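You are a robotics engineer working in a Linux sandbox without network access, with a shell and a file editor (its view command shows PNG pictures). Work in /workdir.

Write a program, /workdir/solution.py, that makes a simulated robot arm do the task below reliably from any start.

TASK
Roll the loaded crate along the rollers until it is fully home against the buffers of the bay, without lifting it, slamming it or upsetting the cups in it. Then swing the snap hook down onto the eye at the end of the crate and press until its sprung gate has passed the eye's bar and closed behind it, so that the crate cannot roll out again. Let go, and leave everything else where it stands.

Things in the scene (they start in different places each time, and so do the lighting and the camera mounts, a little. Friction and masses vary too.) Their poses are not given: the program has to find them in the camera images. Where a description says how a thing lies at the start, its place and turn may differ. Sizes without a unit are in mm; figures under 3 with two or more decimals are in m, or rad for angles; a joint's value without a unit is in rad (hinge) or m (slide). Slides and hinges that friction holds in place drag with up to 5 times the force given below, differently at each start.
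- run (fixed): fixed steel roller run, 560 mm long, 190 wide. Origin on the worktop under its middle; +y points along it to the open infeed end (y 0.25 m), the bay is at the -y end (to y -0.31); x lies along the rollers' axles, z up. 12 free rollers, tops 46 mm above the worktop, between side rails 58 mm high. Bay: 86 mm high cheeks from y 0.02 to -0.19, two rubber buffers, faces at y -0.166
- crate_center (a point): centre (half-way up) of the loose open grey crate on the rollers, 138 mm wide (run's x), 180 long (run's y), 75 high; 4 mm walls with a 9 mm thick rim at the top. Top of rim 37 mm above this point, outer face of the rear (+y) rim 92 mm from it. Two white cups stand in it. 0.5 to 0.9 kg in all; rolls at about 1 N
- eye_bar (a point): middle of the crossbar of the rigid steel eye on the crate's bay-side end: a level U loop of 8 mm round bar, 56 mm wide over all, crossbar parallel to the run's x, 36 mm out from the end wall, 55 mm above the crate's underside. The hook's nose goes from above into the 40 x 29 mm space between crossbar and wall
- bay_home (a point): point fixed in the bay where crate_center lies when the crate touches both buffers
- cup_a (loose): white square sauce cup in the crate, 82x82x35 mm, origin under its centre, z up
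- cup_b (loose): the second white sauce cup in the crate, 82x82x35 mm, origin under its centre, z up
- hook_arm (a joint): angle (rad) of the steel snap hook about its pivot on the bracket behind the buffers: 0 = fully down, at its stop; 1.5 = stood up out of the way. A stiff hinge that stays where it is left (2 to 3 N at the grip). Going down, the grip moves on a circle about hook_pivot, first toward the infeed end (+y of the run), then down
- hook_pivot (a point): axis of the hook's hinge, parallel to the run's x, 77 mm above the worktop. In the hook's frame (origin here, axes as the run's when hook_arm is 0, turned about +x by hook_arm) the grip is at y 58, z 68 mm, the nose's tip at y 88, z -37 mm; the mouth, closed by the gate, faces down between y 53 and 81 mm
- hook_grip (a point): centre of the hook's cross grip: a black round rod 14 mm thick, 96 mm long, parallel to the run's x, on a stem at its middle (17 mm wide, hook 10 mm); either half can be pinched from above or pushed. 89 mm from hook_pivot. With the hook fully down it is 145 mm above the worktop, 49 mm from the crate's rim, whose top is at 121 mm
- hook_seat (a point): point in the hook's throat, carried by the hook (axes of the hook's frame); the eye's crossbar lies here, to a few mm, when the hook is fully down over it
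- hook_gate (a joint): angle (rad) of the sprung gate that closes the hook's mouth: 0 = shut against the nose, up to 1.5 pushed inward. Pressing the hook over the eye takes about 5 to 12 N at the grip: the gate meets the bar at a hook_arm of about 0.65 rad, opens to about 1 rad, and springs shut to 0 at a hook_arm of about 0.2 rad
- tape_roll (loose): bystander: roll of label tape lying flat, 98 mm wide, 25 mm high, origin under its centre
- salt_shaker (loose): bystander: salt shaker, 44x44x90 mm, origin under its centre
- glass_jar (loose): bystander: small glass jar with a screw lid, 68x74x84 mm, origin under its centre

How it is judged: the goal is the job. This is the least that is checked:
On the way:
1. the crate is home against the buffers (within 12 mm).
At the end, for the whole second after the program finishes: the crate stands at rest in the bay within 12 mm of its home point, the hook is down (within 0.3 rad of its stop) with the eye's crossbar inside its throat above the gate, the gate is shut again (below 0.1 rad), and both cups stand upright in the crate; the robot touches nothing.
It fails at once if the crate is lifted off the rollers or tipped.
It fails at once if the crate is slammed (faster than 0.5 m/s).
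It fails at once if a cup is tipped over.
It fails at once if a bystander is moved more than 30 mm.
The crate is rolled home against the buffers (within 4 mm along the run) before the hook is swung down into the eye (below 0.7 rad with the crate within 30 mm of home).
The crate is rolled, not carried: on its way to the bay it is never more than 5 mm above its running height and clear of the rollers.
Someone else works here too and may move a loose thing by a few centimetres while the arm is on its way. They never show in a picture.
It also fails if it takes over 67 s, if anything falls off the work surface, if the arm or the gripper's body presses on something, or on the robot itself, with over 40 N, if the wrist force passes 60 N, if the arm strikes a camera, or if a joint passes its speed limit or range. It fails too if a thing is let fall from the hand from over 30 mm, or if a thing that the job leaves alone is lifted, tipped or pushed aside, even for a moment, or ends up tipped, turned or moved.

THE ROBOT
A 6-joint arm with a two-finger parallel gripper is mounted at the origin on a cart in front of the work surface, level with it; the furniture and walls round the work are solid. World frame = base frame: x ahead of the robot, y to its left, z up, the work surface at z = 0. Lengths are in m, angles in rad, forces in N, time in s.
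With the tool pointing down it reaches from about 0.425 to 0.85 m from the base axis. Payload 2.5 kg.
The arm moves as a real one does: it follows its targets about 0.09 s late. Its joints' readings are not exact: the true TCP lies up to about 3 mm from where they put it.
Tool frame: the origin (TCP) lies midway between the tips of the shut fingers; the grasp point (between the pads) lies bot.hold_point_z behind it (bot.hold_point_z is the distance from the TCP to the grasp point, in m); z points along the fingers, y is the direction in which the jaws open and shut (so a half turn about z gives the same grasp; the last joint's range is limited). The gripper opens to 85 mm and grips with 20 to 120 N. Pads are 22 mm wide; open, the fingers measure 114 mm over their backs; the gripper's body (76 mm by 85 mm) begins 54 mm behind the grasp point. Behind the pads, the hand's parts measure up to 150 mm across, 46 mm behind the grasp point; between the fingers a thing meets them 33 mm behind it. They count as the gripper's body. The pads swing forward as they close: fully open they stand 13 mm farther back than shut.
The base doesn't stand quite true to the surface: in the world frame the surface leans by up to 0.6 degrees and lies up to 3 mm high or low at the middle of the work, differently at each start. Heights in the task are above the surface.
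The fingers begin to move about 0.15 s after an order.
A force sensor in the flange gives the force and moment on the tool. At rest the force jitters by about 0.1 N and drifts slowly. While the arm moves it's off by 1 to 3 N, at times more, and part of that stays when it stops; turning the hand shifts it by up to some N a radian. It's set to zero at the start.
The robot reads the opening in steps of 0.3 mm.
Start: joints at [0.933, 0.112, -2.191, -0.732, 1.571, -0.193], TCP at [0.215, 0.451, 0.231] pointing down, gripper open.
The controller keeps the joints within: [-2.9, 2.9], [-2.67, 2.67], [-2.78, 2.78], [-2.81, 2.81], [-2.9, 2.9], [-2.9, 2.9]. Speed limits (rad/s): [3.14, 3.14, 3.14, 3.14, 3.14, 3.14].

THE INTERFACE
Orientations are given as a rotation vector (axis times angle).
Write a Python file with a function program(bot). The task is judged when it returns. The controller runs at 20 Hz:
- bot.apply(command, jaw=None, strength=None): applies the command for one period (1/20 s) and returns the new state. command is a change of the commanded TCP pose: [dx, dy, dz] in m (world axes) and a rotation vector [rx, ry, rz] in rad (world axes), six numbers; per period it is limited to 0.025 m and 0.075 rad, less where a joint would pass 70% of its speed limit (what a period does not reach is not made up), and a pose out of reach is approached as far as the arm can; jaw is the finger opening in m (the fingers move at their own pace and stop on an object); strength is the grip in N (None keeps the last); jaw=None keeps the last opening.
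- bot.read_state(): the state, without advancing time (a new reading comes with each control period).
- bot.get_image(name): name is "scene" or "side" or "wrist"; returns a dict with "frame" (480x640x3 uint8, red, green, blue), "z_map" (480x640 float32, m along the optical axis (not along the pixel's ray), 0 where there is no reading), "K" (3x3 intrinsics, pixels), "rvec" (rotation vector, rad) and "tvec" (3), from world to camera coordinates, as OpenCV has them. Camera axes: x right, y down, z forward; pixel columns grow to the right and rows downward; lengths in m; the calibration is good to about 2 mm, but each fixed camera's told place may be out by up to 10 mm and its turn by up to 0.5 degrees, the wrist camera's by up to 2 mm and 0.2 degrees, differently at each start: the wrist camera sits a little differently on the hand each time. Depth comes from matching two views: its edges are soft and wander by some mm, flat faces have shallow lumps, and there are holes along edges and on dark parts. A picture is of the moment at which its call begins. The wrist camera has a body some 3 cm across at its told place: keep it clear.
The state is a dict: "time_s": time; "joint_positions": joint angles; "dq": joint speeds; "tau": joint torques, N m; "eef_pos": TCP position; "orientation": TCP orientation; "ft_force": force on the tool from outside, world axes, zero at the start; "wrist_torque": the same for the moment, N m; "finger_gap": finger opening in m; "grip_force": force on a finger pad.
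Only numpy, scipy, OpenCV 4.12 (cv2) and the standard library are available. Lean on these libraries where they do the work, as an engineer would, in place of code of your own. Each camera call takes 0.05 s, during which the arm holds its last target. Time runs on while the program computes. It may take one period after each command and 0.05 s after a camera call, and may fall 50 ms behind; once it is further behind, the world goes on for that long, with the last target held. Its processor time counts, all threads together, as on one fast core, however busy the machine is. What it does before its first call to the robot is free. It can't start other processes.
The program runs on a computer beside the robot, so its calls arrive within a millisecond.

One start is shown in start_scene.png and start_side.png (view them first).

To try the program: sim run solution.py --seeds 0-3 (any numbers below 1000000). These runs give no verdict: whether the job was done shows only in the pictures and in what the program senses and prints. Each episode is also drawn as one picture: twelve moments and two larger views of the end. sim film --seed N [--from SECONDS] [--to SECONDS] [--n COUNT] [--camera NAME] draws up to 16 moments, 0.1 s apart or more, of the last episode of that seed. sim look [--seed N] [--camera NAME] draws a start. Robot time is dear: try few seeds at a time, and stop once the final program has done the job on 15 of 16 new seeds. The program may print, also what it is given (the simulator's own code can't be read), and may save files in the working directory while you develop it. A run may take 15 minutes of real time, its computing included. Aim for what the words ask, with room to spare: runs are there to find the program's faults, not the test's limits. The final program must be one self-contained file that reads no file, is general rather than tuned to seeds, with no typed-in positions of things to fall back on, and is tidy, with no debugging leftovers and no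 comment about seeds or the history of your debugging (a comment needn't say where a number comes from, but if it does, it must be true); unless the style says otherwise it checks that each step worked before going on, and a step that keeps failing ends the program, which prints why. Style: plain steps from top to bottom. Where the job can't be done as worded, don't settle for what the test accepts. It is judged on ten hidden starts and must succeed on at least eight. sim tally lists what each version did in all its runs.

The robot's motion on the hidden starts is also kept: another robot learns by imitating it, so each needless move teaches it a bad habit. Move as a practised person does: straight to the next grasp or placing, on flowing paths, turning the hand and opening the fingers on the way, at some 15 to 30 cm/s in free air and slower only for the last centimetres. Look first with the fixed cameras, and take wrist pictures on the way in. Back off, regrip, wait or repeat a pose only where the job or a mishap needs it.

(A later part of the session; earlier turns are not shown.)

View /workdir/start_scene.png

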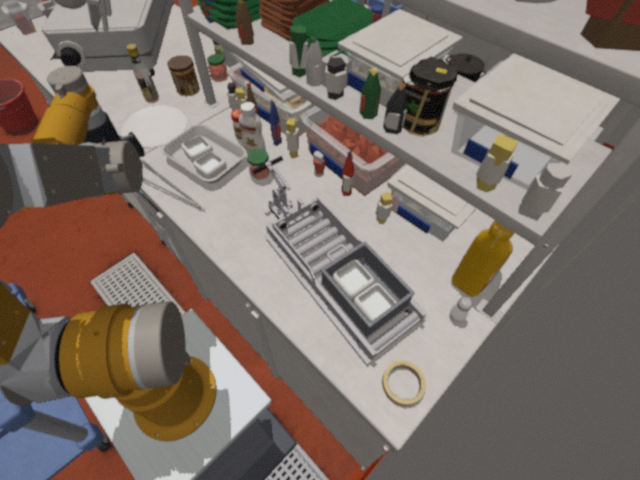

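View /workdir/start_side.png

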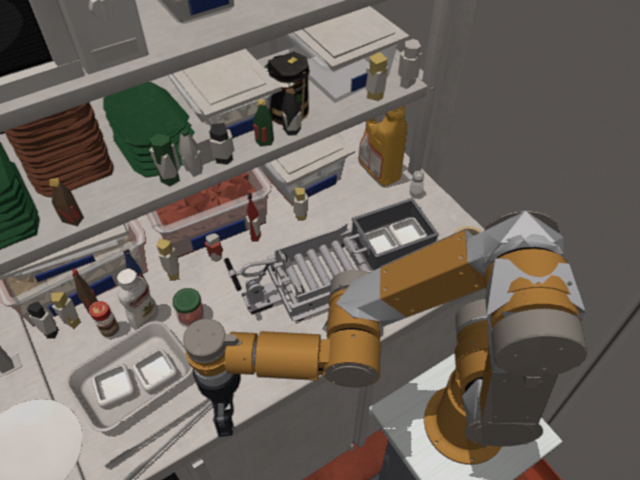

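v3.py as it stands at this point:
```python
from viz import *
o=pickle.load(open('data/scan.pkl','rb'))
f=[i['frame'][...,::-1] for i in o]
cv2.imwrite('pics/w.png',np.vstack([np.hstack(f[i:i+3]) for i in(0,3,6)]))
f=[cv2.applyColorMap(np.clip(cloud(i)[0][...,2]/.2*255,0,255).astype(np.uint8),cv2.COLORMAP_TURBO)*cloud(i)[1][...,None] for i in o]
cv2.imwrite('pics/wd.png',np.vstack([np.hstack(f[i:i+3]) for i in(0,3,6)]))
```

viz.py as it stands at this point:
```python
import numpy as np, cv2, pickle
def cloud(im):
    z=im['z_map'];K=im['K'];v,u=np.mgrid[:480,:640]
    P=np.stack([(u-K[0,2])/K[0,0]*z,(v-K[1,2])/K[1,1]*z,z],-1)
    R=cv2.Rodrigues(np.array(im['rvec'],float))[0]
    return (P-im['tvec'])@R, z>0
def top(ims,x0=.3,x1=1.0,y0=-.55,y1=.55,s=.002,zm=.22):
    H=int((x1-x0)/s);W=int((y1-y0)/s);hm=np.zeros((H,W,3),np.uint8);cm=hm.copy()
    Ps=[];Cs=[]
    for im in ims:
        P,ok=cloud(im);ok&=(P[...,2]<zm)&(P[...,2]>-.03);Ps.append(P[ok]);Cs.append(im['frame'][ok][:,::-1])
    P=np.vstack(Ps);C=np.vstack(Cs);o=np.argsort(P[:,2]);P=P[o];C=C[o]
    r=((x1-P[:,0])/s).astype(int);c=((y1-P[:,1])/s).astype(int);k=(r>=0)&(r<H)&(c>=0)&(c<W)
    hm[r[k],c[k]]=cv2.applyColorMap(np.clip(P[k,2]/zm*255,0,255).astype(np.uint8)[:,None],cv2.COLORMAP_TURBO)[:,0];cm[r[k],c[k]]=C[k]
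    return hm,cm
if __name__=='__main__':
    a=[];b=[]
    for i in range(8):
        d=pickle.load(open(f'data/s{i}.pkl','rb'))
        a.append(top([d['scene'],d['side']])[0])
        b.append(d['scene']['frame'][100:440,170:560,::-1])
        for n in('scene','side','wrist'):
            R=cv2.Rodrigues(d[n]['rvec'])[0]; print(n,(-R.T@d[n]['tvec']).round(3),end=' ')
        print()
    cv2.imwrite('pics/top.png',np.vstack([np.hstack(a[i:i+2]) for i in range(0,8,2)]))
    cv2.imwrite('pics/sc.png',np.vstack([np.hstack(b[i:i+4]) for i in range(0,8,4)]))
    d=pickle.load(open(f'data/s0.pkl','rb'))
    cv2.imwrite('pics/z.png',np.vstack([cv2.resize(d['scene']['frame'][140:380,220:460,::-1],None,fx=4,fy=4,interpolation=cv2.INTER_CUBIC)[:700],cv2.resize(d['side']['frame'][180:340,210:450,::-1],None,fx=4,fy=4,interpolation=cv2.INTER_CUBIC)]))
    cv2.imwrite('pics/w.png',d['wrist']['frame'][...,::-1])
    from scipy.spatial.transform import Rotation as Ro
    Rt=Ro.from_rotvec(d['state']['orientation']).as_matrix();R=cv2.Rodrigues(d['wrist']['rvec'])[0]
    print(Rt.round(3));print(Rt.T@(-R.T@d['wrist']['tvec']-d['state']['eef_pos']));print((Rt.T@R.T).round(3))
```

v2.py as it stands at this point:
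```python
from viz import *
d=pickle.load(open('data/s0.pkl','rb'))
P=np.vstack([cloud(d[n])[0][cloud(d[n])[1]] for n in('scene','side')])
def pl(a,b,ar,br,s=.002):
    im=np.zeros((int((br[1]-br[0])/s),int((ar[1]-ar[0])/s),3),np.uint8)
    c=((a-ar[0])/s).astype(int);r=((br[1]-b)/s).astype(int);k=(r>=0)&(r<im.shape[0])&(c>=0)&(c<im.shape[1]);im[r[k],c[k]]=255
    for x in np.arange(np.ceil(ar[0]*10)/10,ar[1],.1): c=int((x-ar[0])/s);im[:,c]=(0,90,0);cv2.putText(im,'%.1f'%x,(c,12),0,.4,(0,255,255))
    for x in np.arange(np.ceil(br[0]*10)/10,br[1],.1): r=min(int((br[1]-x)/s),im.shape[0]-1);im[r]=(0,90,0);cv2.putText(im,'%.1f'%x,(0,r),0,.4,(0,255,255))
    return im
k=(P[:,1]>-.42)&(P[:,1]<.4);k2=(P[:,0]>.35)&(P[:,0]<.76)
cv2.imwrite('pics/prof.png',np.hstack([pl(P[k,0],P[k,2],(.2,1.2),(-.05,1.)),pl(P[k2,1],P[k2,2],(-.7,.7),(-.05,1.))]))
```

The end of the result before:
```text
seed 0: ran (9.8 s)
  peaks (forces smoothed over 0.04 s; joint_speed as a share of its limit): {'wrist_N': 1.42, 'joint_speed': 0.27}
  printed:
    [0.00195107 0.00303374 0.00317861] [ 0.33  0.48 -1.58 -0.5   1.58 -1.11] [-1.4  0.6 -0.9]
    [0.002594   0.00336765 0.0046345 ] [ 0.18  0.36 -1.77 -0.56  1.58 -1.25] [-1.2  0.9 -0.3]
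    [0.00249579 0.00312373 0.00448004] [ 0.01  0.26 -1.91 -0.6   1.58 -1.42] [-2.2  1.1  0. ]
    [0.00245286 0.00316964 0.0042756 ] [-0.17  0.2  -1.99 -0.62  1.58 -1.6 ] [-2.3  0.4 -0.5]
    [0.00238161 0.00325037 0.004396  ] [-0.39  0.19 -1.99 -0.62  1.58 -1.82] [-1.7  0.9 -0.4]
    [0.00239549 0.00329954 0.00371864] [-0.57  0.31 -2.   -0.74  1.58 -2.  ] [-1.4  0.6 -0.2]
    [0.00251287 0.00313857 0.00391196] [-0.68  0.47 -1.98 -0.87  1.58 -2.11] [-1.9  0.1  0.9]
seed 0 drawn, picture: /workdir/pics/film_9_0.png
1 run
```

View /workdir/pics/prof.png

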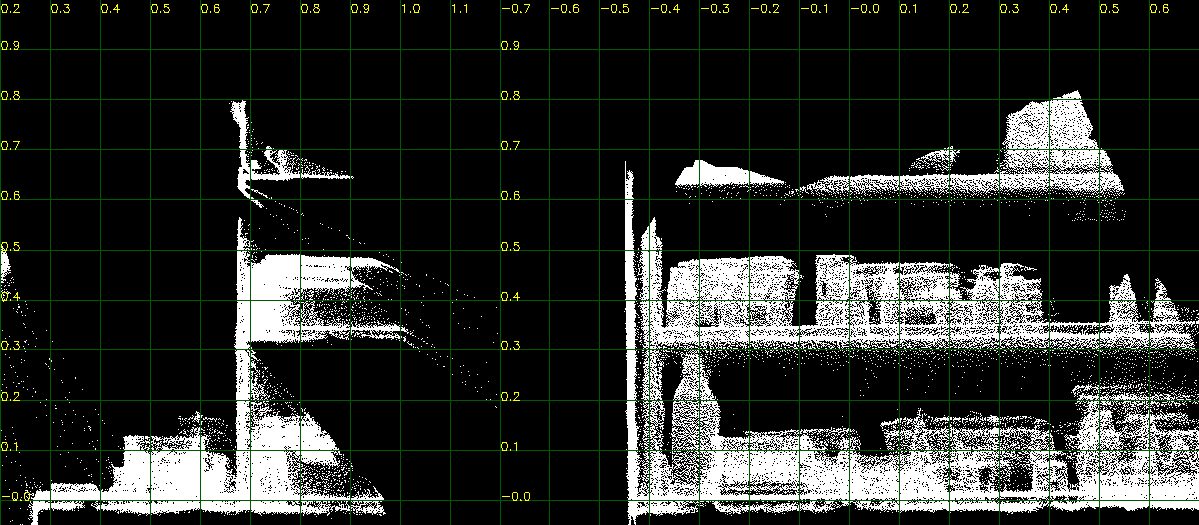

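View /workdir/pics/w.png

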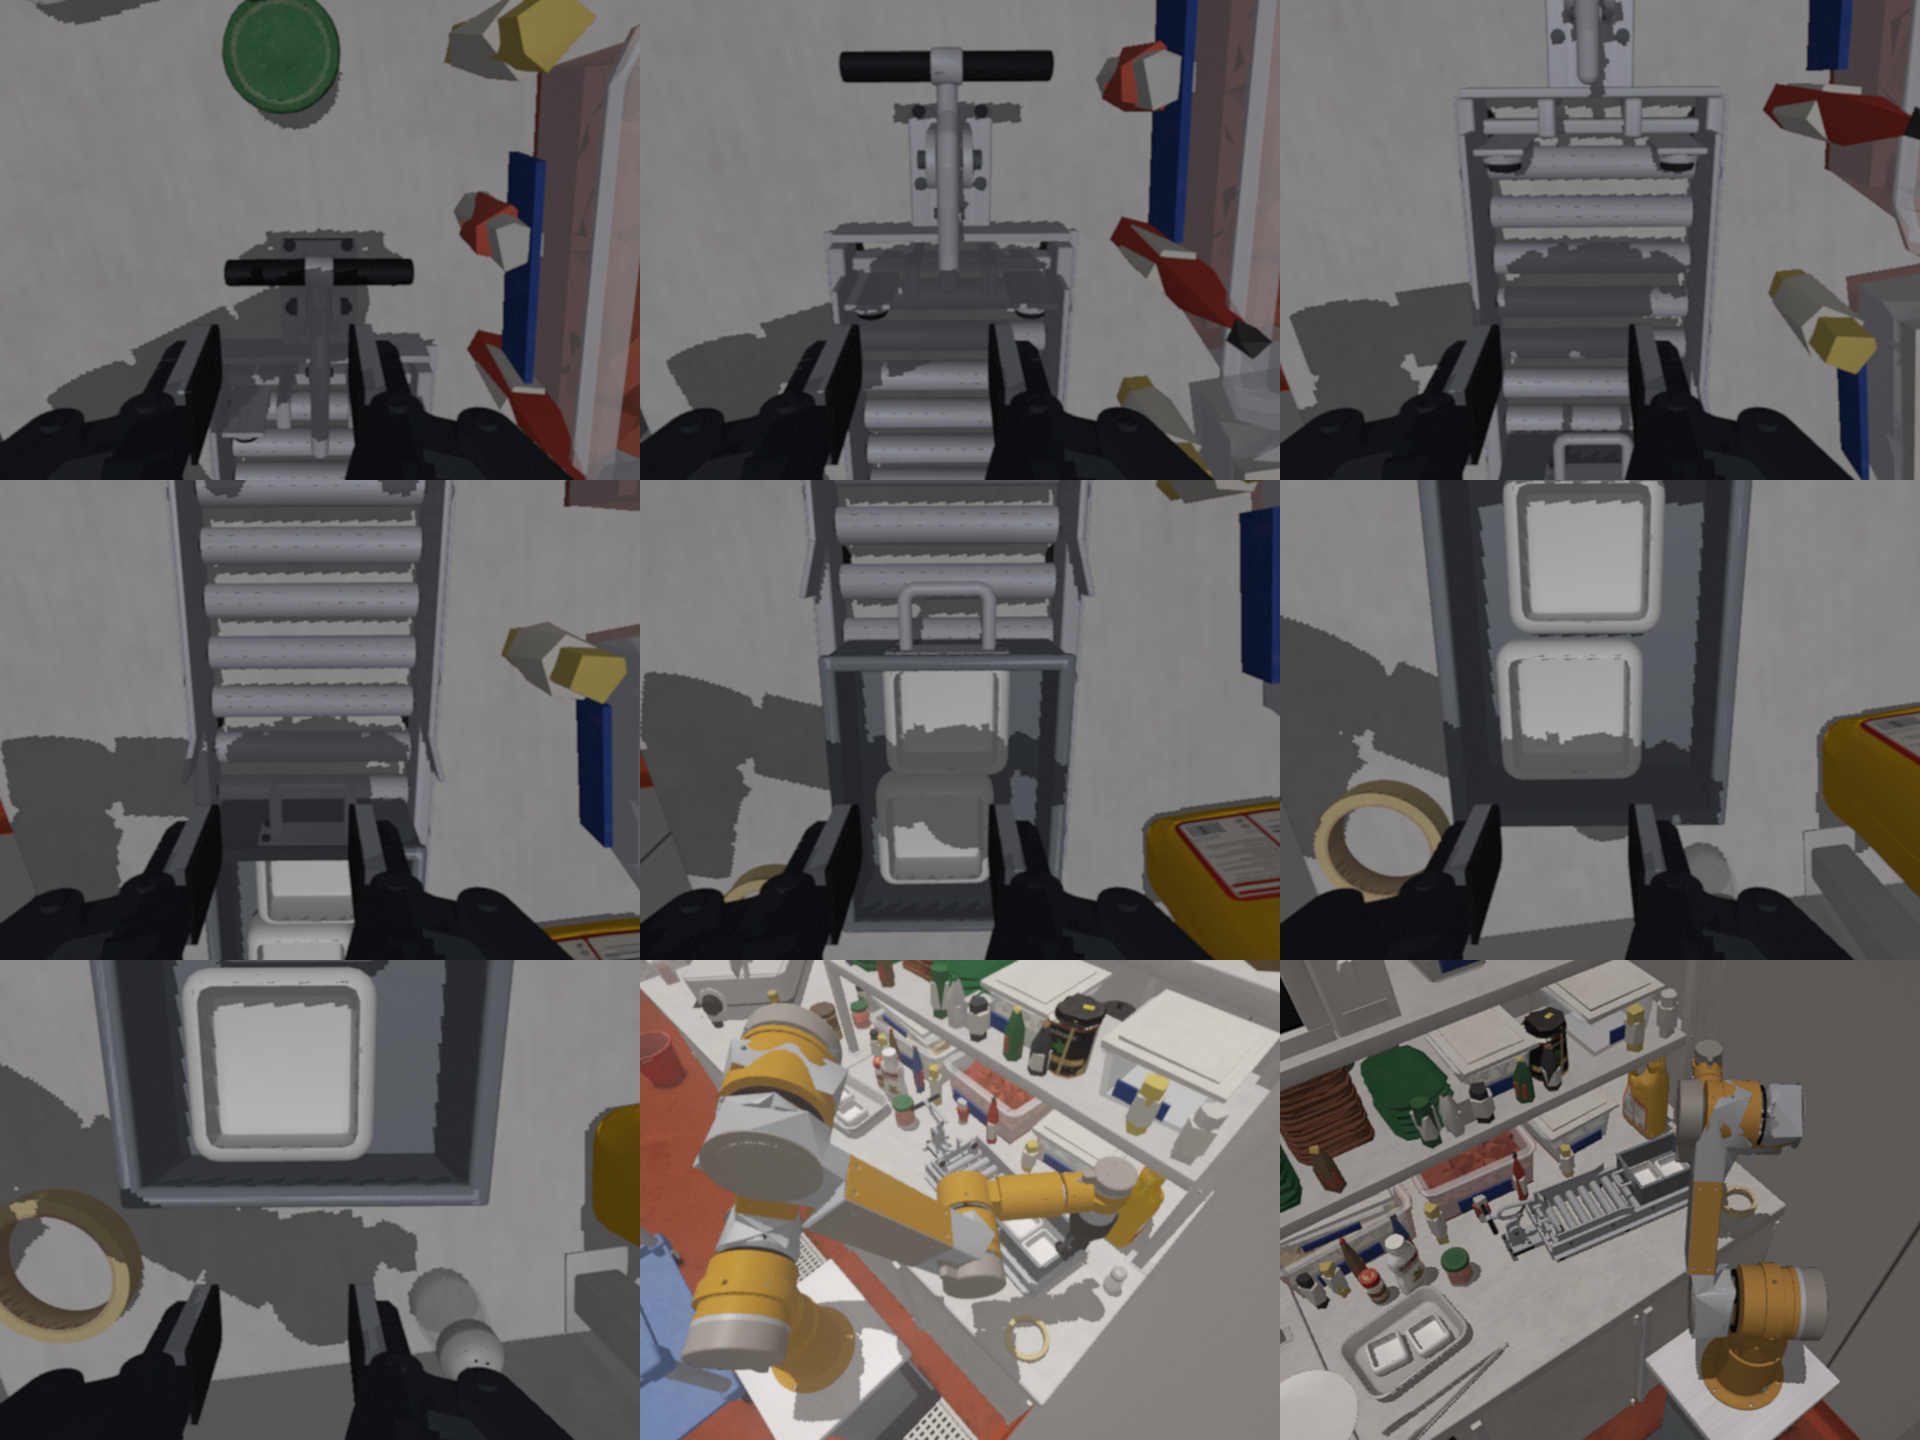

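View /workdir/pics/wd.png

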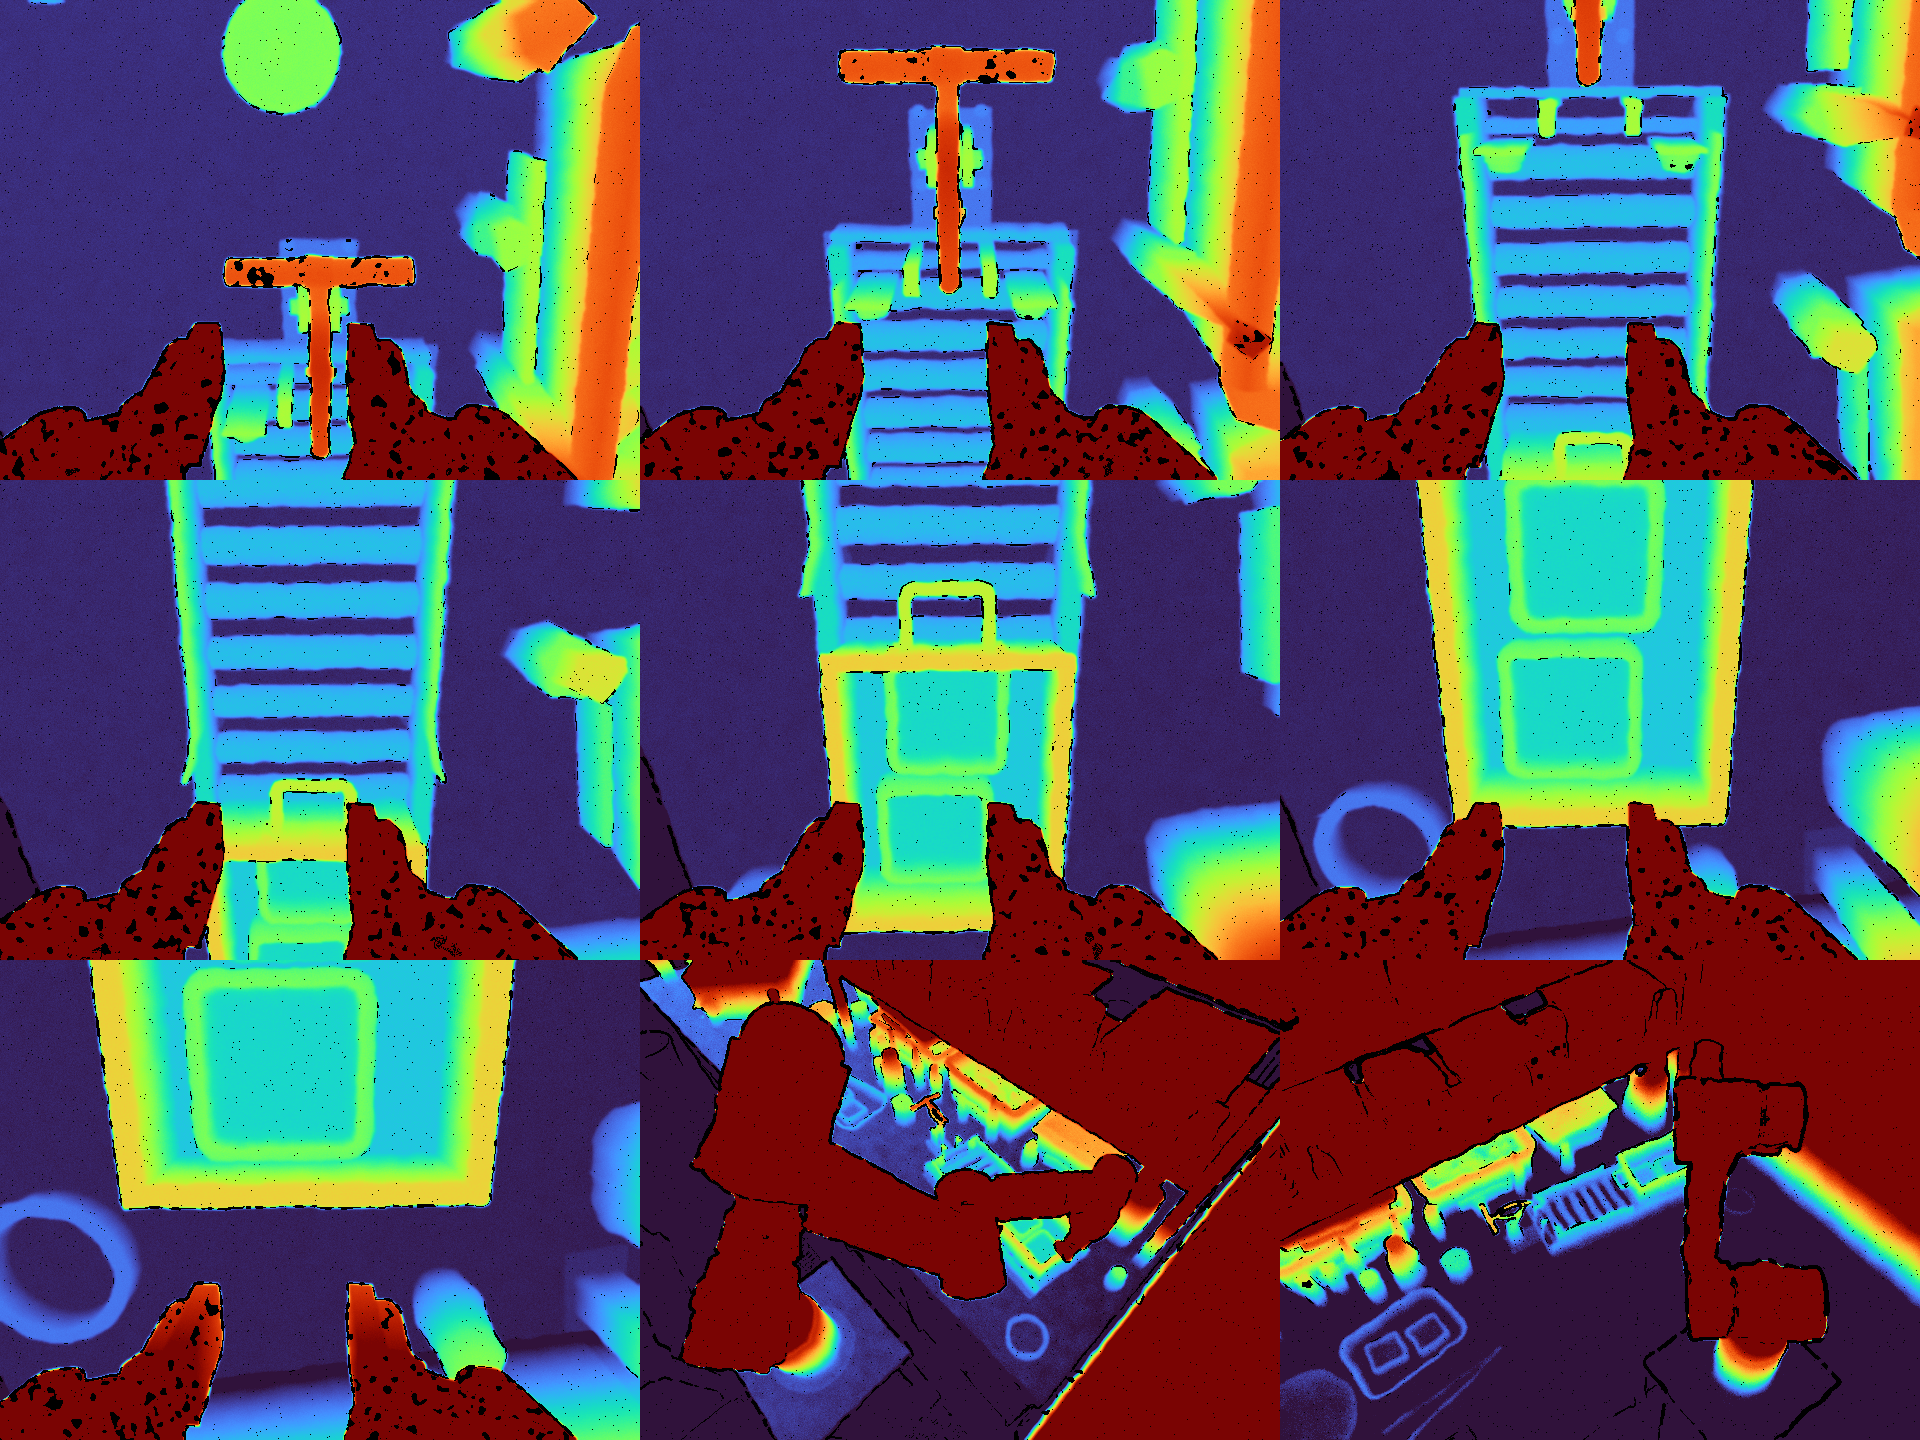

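```bash
cd /workdir; cat > v4.py <<'E'
from viz import *
from scipy.spatial.transform import Rotation as Ro
o=pickle.load(open('data/scan.pkl','rb'))
Ps=[];F=[]
for im in o[:7]:
    P,ok=cloud(im);s=im['state'];T=(P-s['eef_pos'])@Ro.from_rotvec(s['orientation']).as_matrix()
    F.append(T[ok&(T[...,2]<.005)&(abs(T[...,0])<.04)&(abs(T[...,1])<.09)])
    z=im['z_map'];g=cv2.dilate(z,np.ones((3,3)))-cv2.erode(z,np.ones((3,3)))
    ok&=(T[...,2]>.01)&(g<.006);Q=P[ok];Ps.append(Q)
    q=Q[(abs(Q[:,2])<.012)&(Q[:,0]>.3)];c=np.linalg.lstsq(np.c_[q[:,:2]-[.55,0],np.ones(len(q))],q[:,2],rcond=None)[0];print(c)
P=np.vstack(Ps);q=P[(abs(P[:,2])<.012)&(P[:,0]>.3)];c=np.linalg.lstsq(np.c_[q[:,:2],np.ones(len(q))],q[:,2],rcond=None)[0]
n=np.r_[-c[:2],1];R=Ro.align_vectors([[0,0,1]],[n])[0].as_matrix();P=(P-[0,0,c[2]])@R.T
k=(abs(P[:,2]-.12)<.005)&(P[:,0]<.64)&(P[:,1]<-.03)&(P[:,1]>-.32)
r=cv2.minAreaRect(P[k,:2].astype(np.float32)*1000);print(r)
a=np.radians(r[2]%90-90)+np.pi
a=np.radians(-8.4+180)
k=(abs(P[:,2]-.083)<.005)&(P[:,0]<.68)&(P[:,0]>.45)&(P[:,1]<.15)&(P[:,1]>0.0)
ex=np.array([np.cos(a),np.sin(a)]);ey=np.array([-ex[1],ex[0]])
Q=np.c_[(P[:,:2]-[.55,0])@ex,(P[:,:2]-[.55,0])@ey,P[:,2]]
Q[:,0]-=0.0; Q=Q[(abs(Q[:,0])<.12)]
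def pl(a,b,v,ar,br,s=.0005):
    im=np.zeros((int((br[1]-br[0])/s),int((ar[1]-ar[0])/s),3),np.uint8)
    for x in np.arange(np.ceil(ar[0]*50)/50,ar[1]-1e-6,.02): c=int((x-ar[0])/s);im[:,c]=(60,60,60);cv2.putText(im,'%d'%round(x*1000),(c,12),0,.35,(0,255,255))
    for x in np.arange(np.ceil(br[0]*50)/50,br[1],.02): r=min(int((br[1]-x)/s),im.shape[0]-1);im[r]=(60,60,60);cv2.putText(im,'%d'%round(x*1000),(0,r),0,.35,(0,255,255))
    o=np.argsort(v);a,b,v=a[o],b[o],v[o]
    c=((a-ar[0])/s).astype(int);r=((br[1]-b)/s).astype(int);k=(r>=0)&(r<im.shape[0])&(c>=0)&(c<im.shape[1]);im[r[k],c[k]]=cv2.applyColorMap(np.clip(v[k]*255,0,255).astype(np.uint8)[:,None],cv2.COLORMAP_TURBO)[:,0]
    return im
Q=Q[Q[:,2]>.006]
A=pl(Q[:,1],Q[:,0],Q[:,2]/.18,(-.36,.32),(-.12,.12))
k=abs(Q[:,0])<.065
B=pl(Q[k,1],Q[k,2],abs(Q[k,0])/.07+.1,(-.36,.32),(0,.2))
k=(Q[:,1]>-.15)&(Q[:,1]<0);T=F[1]
C=np.hstack([pl(Q[k,0],Q[k,2],Q[k,2]*0+.5,(-.12,.12),(0,.12)),pl(T[:,1],-T[:,2],T[:,2]*0+.5,(-.11,.11),(-.02,.1)),pl(T[:,0],-T[:,2],abs(T[:,1])/.06,(-.11,.11),(-.02,.1))])
C=cv2.resize(C,(A.shape[1],C.shape[0]))
cv2.imwrite('pics/m.png',np.vstack([A,B,C]))
E
python3 v4.py
```

View /workdir/pics/m.png

View /workdir/pics/film_9_0.png

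```text
[0.00036317 0.00337252 0.00652299]
[0.00012959 0.00293937 0.00630452]
[-0.00025895  0.0024244   0.00604698]
[-0.00073929  0.00197017  0.00568012]
[-0.00154788  0.00162063  0.00519962]
[-0.00195289  0.00197502  0.00476548]
[-0.00237597  0.00280884  0.00466791]
((535.074462890625, -177.60092163085938), (184.93394470214844, 140.93617248535156), 81.96196746826172)
```

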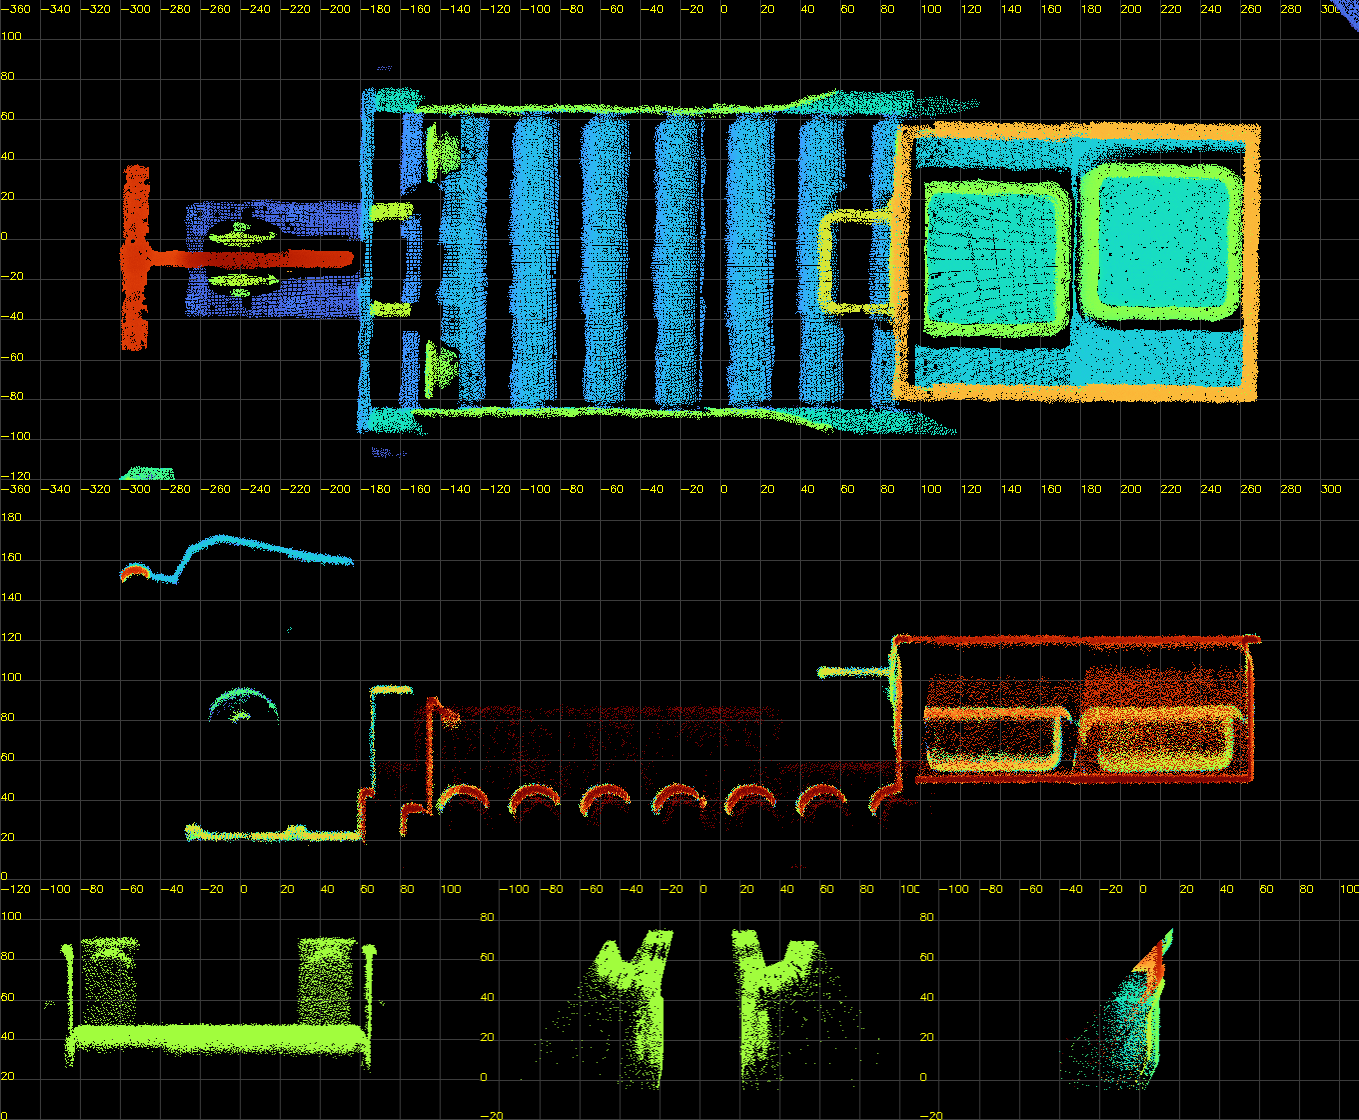

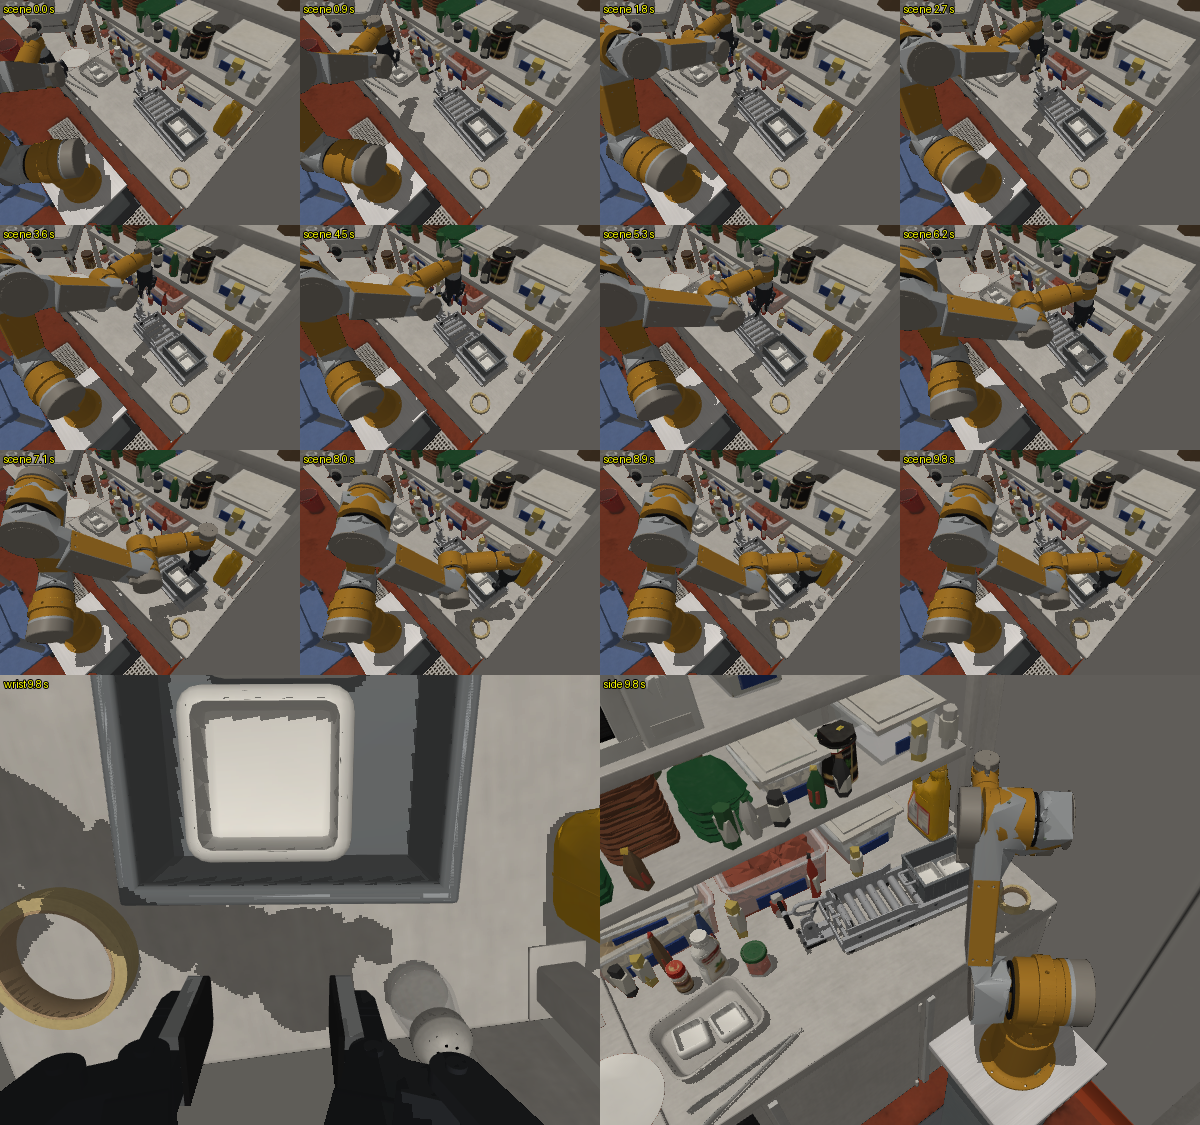

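```bash
cd /workdir; cat > solution.py <<'E'
"""Roll the crate home along the roller run, then swing the snap hook down over its eye.

Both jobs are pushes with the edges of two half-open fingers. The hand points down with its
camera toward the bay, so it sees the bay, the crate and the hook as it passes over them.
Local coordinates are those of the run: x across, y toward the infeed, z above the worktop.
"""
from dataclasses import dataclass

import cv2
import numpy as np
from scipy.interpolate import CubicHermiteSpline
from scipy.optimize import least_squares
from scipy.spatial.transform import Rotation

# The run. Boxes are (|x| from, to, y from, to, z from, to).
RUN_BOXES = np.array([
    [0.074, 0.086, -0.210, 0.250, 0.020, 0.058],    # side rails
    [0.074, 0.078, -0.190, 0.005, 0.020, 0.086],    # cheeks
    [-0.01, 0.086, -0.216, -0.210, 0.015, 0.044],   # end bar
    [0.021, 0.028, -0.210, -0.190, 0.040, 0.095],   # rests under the eye
    [0.040, 0.069, -0.182, -0.178, 0.030, 0.090],   # buffer posts
    [-0.01, 0.029, -0.303, -0.216, 0.015, 0.022],   # foot of the hook's bracket
])
ROLLER_FIRST, ROLLER_PITCH, ROLLER_RADIUS, ROLLER_TOP = -0.165, 0.036, 0.0125, 0.046
HOME_Y = -0.076                                     # crate's centre when against the buffers

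# The crate.
RIM_TOP, RIM_REAR = 0.121, 0.092
RIM_MIDLINE = np.array([0.0665, 0.0875])            # half width, half length

# The hook.
PIVOT = np.array([-0.275, 0.077])                   # y, z
GRIP_DOWN = np.array([0.058, 0.068])                # grip from the pivot, hook fully down
GRIP_RADIUS = 0.007
HOOK_DOWN = 0.12                                    # rad; the gate snaps shut at about 0.2

# The hand.
JAW = 0.040                                         # straddles the hook's stem
FINGER_HALF = 0.011                                 # TCP to the pushing edge of the fingers
WRIST_ROOM = 0.085                                  # free space wanted beside the wrist's axis
PUSH_Z = 0.092                                      # TCP height while rolling the crate
DT, LAG = 0.05, 0.09
TRAVEL, ROLL, CREEP = 0.26, 0.15, 0.02              # m/s
TRIES = 3


class Failed(Exception):
    """A step did not work; the message says why."""


# ---------------------------------------------------------------- seeing

@dataclass
class View:
    """A depth picture as points (world x, world y, height above the worktop)."""
    points: np.ndarray
    worktop: np.ndarray                             # its z = worktop @ (x, y, 1)


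@dataclass
class Frame:
    """The pose of something that stands on the worktop."""
    pose: np.ndarray                                # x, y, yaw
    worktop: np.ndarray

    def direction(self, vector):
        return Rotation.from_euler("z", self.pose[2]).apply(vector)

    def world(self, x, y, z):
        point = self.direction([x, y, z]) + [*self.pose[:2], 0]
        return point + [0, 0, self.worktop @ [*point[:2], 1]]

    def local(self, points):
        return to_local(points, self.pose)

    def shifted(self, x, y, turn=0.0):
        return np.array([*self.world(x, y, 0)[:2], self.pose[2] + turn])

    def y_of(self, other):
        return self.local(other.world(0, 0, 0))[1]


def to_local(points, pose):
    c, s = np.cos(pose[2]), np.sin(pose[2])
    return (points - [pose[0], pose[1], 0]) @ np.array([[c, -s, 0], [s, c, 0], [0, 0, 1]])


def thin(points, count):
    return points[np.random.default_rng(0).permutation(len(points))[:count]]


def between(values, low, high):
    return (values > low) & (values < high)


def look(bot, camera):
    """Take a picture, drop the smeared depth edges and level the rest on the worktop."""
    image = bot.get_image(camera)
    stride, jump = (3, 0.008) if camera == "wrist" else (1, 0.04)
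    depth, K = image["z_map"], image["K"]
    edge = cv2.morphologyEx(depth, cv2.MORPH_GRADIENT, np.ones((3, 3), np.uint8)) > jump
    v, u = stride * np.array(np.nonzero(((depth > 0) & ~edge)[::stride, ::stride]))
    rays = np.c_[(u - K[0, 2]) / K[0, 0], (v - K[1, 2]) / K[1, 1], np.ones(len(u))]
    points = (rays * depth[v, u, None] - image["tvec"]) @ cv2.Rodrigues(image["rvec"])[0]

    low = thin(points[abs(points[:, 2]) < 0.04], 3000)
    basis = np.c_[low[:, :2], np.ones(len(low))]
    if len(low) < 300:
        raise Failed(f"the {camera} camera does not see the worktop")
    worktop = np.array([0, 0, np.median(low[:, 2])])
    for band in (0.015, 0.008, 0.004, 0.003):
        near = abs(low[:, 2] - basis @ worktop) < band
        worktop = np.linalg.lstsq(basis[near], low[near, 2], rcond=None)[0]
    points[:, 2] -= points[:, :2] @ worktop[:2] + worktop[2]
    return View(points, worktop)


def off_rim(p):
    """Distance of crate-frame points from the midline of the rim."""
    return np.max(abs(p[:, :2]) - RIM_MIDLINE, axis=1)


def off_run(p):
    """Signed distance of run-frame points from the run's surface."""
    p = np.c_[abs(p[:, 0]), p[:, 1:]]
    out = np.maximum(RUN_BOXES[:, ::2] - p[:, None], p[:, None] - RUN_BOXES[:, 1::2])
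    boxes = np.linalg.norm(np.maximum(out, 0), axis=2) + np.minimum(out.max(axis=2), 0)
    roller = np.clip(np.round((p[:, 1] - ROLLER_FIRST) / ROLLER_PITCH), 0, 11)
    rollers = np.hypot(p[:, 1] - ROLLER_FIRST - roller * ROLLER_PITCH,
                       p[:, 2] - ROLLER_TOP + ROLLER_RADIUS) - ROLLER_RADIUS
    return np.minimum(boxes.min(axis=1), np.maximum(rollers, p[:, 0] - 0.071))


def fit(distance, points, guesses, tolerance):
    """Refine the best of the guessed poses; return it and the points that lie on the model."""
    few = points[:300]
    misfit = [np.minimum(abs(distance(to_local(few, pose))), 2 * tolerance).sum()
              for pose in guesses]
    pose = least_squares(lambda pose: distance(to_local(points, pose)), guesses[np.argmin(misfit)],
                         loss="cauchy", f_scale=tolerance, x_scale=[1, 1, 10], max_nfev=12).x
    local = to_local(points, pose)
    return pose, local[abs(distance(local)) < 1.5 * tolerance]


def spot_crate(view):
    """Search a whole view for the rim: a rectangle of its height with lower things round it."""
    cell, half = 0.004, 32
    points = view.points[between(view.points[:, 2], 0.1, 0.2)]
    points = points[np.hypot(points[:, 0], points[:, 1]) < 0.9]
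    if len(points) < 100:
        return None
    corner = points[:, :2].min(axis=0)
    index = ((points[:, :2] - corner) / cell + 0.5).astype(int)
    top = np.zeros(index.max(axis=0) + 1, np.float32)
    np.maximum.at(top, tuple(index.T), points[:, 2])
    at_rim = between(top, RIM_TOP - 0.012, RIM_TOP + 0.008).astype(np.float32)
    grid = np.mgrid[-half:half + 1, -half:half + 1, :1].reshape(3, -1).T * cell
    best, guess = 0, None
    for yaw in np.radians(np.arange(0, 180, 5)):
        off = off_rim(to_local(grid, [0, 0, yaw])).reshape(2 * half + 1, -1)
        kernel = np.select([abs(off) < 0.007, (abs(off) > 0.013) & (off < 0.025)], [1.0, -1.0])
        score = cv2.filter2D(at_rim, -1, kernel, borderType=cv2.BORDER_CONSTANT)
        if score.max() > best:
            centre = corner + cell * np.array(np.unravel_index(score.argmax(), score.shape))
            best, guess = score.max(), Frame(np.array([*centre, yaw]), view.worktop)
    return find_crate(view, guess, slack=0.007) if guess else None


def find_crate(view, guess, slack=0.003):
    """Fit the rim near a guess; the crate may since have been rolled some way along."""
    p = guess.local(view.points)
    near = (abs(p[:, 0]) < 0.09) & (abs(p[:, 1]) < 0.17) & (abs(p[:, 2] - RIM_TOP) < slack)
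    if near.sum() < 100:
        return None
    guesses = [guess.shifted(0, y) for y in np.arange(-0.072, 0.073, 0.006)]
    pose, rim = fit(off_rim, thin(view.points[near], 900), guesses, 0.004)
    left, right = (np.sum(side * rim[:, 0] > 0.06) for side in (1, -1))
    ends = np.sum(abs(rim[:, 0]) < 0.05)
    if min(left, right, ends) < 15 or len(rim) < 0.6 * min(near.sum(), 900):
        return None
    return Frame(pose, view.worktop)


def find_run(view, crate, guesses, tolerance):
    """Fit the run to the low points in the crate's lane, leaving out the crate itself."""
    p = crate.local(view.points)
    lane = (abs(p[:, 0]) < 0.11) & between(abs(p[:, 1]), 0.1, 0.6) & between(p[:, 2], 0.015, 0.098)
    if lane.sum() < 300:
        return None
    pose, on_run = fit(off_run, thin(view.points[lane], 1000), guesses, tolerance)
    if len(on_run) < 0.5 * min(lane.sum(), 1000) or np.sum(on_run[:, 1] < -0.2) < 15:
        return None
    return Frame(pose, view.worktop)


def grip_at(angle):
    """The grip's y and z for a hook angle."""
    c, s = np.cos(angle), np.sin(angle)
    return PIVOT + np.array([[c, -s], [s, c]]) @ GRIP_DOWN


def find_hook(view, run):
    """The hook's angle, from a circle fitted to the two halves of its grip."""
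    p = run.local(view.points)
    reach = np.linalg.norm(p[:, 1:] - PIVOT, axis=1) - np.linalg.norm(GRIP_DOWN)
    rod = p[between(abs(p[:, 0]), 0.014, 0.045) & (abs(reach) < 0.014) & (p[:, 2] > 0.126), 1:]
    if len(rod) < 30:
        raise Failed("the wrist camera does not see the hook's grip")
    centre = least_squares(lambda c: np.linalg.norm(rod - c, axis=1) - GRIP_RADIUS,
                           np.median(rod, axis=0) - [0, GRIP_RADIUS],
                           loss="cauchy", f_scale=0.001).x - PIVOT
    if abs(np.linalg.norm(centre) - np.linalg.norm(GRIP_DOWN)) > 0.007:
        raise Failed("the hook's grip is not where the run's pose puts it")
    return np.arctan2(centre[1], centre[0]) - np.arctan2(GRIP_DOWN[1], GRIP_DOWN[0])


def survey(bot):
    """Find the crate and the run with a fixed camera."""
    for camera in ("scene", "side"):
        view = look(bot, camera)
        crate = spot_crate(view)
        if crate is None:
            continue
        guesses = [crate.shifted(0, way * y, turn) for way, turn in ((-1, 0), (1, np.pi))
                   for y in np.arange(HOME_Y, 0.22, 0.006)]
        run = find_run(view, crate, guesses, 0.005)
        if run is not None:
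            return view, run, Frame(np.array([*crate.pose[:2], run.pose[2]]), view.worktop)
    raise Failed("the fixed cameras do not show the crate on its run")


def hand_for(view, run, y_from, y_to):
    """The hand's orientation for a stretch of the run, leant away from any shelf close behind."""
    far = np.sign(run.direction([1, 0, 0])[:2] @ run.pose[:2])
    p = run.local(view.points)
    high = p[between(p[:, 2], 0.27, 0.6) & between(p[:, 1], y_from - 0.06, y_to + 0.06)]
    high = high[far * high[:, 0] > 0]
    needed = np.sort((WRIST_ROOM - far * high[:, 0]) / (high[:, 2] - 0.14))
    lean = np.clip(needed[-20], 0, 0.22) if len(needed) > 20 else 0.0
    return Rotation.from_euler("xzyz", [np.pi, -np.pi / 2, -far * lean, run.pose[2]])


# ---------------------------------------------------------------- moving

class Arm:
    """Streams smooth TCP targets, carrying the velocity from one move into the next."""

    def __init__(self, bot):
        self.bot = bot
        self.state = bot.read_state()
        self.target = np.array(self.state["eef_pos"])
        self.hand = Rotation.from_rotvec(self.state["orientation"])
        self.velocity = np.zeros(3)
        self.forces = [self.state["ft_force"]]

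    def step(self, target, hand=None):
        hand = self.hand if hand is None else hand
        command = np.r_[target - self.target, (hand * self.hand.inv()).as_rotvec()]
        self.state = self.bot.apply(command, jaw=JAW)
        self.velocity = command[:3] / DT
        self.target, self.hand = target, hand
        self.forces.append(self.state["ft_force"])

    def force(self, periods=1):
        return np.mean(self.forces[-periods:], axis=0)

    def glide(self, goal, velocity=(0, 0, 0), speed=TRAVEL, hand=None, limit=12.0):
        """Curve to `goal` and pass it at `velocity`; stop if the force changes by over `limit`."""
        ends = np.linalg.norm(self.velocity) + np.linalg.norm(velocity)
        seconds = np.linalg.norm(goal - self.target) / ((4 * speed + ends) / 6)
        steps = max(3, int(np.ceil(seconds / DT)))
        path = CubicHermiteSpline([0, steps * DT], [self.target, goal], [self.velocity, velocity])
        first = self.hand
        turn = np.zeros(3) if hand is None else (hand * first.inv()).as_rotvec()
        unloaded = self.force(3)
        for share in np.arange(1, steps + 1) / steps:
            eased = share * share * (3 - 2 * share)
            self.step(path(share * steps * DT), Rotation.from_rotvec(eased * turn) * first)
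            if np.linalg.norm(self.force() - unloaded) > limit:
                self.step(np.array(self.state["eef_pos"]))
                return False
        self.velocity = np.array(velocity, float)
        return True

    def travel(self, *args, **kwargs):
        """A glide through what should be free air."""
        if not self.glide(*args, **kwargs):
            raise Failed("the hand met something on its way")
E
cat > t1.py <<'E'
import pickle,time,numpy as np,solution as S
class B:
    def __init__(s,d): s.d=d
    def get_image(s,n): return s.d[n]
for i in range(8):
    d=pickle.load(open(f'data/s{i}.pkl','rb'))
    for cam in('scene','side'):
        t=time.process_time()
        try:
            v,run,cr=S.survey(B({'scene':d[cam],'side':d[cam]}))
            t=time.process_time()-t
            h=[np.degrees(np.arccos(-S.hand_for(v,run,*r).as_matrix()[2,2])).round(1) for r in((-.37,-.22),(0,.28))]
            print(i,cam,run.pose.round(3),run.local(cr.world(0,0,0)).round(3),run.world(0,-.34,0).round(3),h,round(t,2))
        except S.Failed as e: print(i,cam,e)
d=pickle.load(open(f'data/s0.pkl','rb'));v,run,cr=S.survey(B(d))
print(S.hand_for(v,run,-.37,-.22).as_matrix().round(2))
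o=pickle.load(open('data/scan.pkl','rb'))
for im in o[:7]:
    t=time.process_time();w=S.look(B({'wrist':im}),'wrist');t1=time.process_time()
    r=S.find_run(w,cr,[run.shifted(x,y) for x in np.arange(-.018,.019,.006) for y in np.arange(-.024,.025,.006)],.002);t2=time.process_time()
    c=S.find_crate(w,cr);t3=time.process_time()
    try: h=S.find_hook(w,r or run)
    except S.Failed as e: h=None
    print(r and r.pose.round(4),c and c.pose.round(4),h,np.round([t1-t,t2-t1,t3-t2],3))
# wrist size
for im in o[7:]:
    from viz import cloud
    P,ok=cloud(im);P=P[ok]-o[6]['state']['eef_pos']
    for z in np.arange(.04,.44,.04):
        k=(abs(P[:,2]-z)<.02)&(np.hypot(P[:,0],P[:,1])<.1)
        if k.sum()>10: print(round(z,2),np.percentile(P[k,0],[1,99]).round(3),np.percentile(P[k,1],[1,99]).round(3))
E
OMP_NUM_THREADS=1 OPENBLAS_NUM_THREADS=1 python3 t1.py
```

```text
Traceback (most recent call last):
  File "/workdir/t1.py", line 12, in <module>
    h=[np.degrees(np.arccos(-S.hand_for(v,run,*r).as_matrix()[2,2])).round(1) for r in((-.37,-.22),(0,.28))]
                             ~~~~~~~~~~^^^^^^^^^^
  File "/workdir/solution.py", line 240, in hand_for
    return Rotation.from_euler("xzyz", [np.pi, -np.pi / 2, -far * lean, run.pose[2]])
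           ~~~~~~~~~~~~~~~~~~~^^^^^^^^^^^^^^^^^^^^^^^^^^^^^^^^^^^^^^^^^^^^^^^^^^^^^^^
  File "scipy/spatial/transform/_rotation.pyx", line 1413, in scipy.spatial.transform._rotation.Rotation.from_euler
ValueError: Expected axis specification to be a non-empty string of upto 3 characters, got xzyz
```

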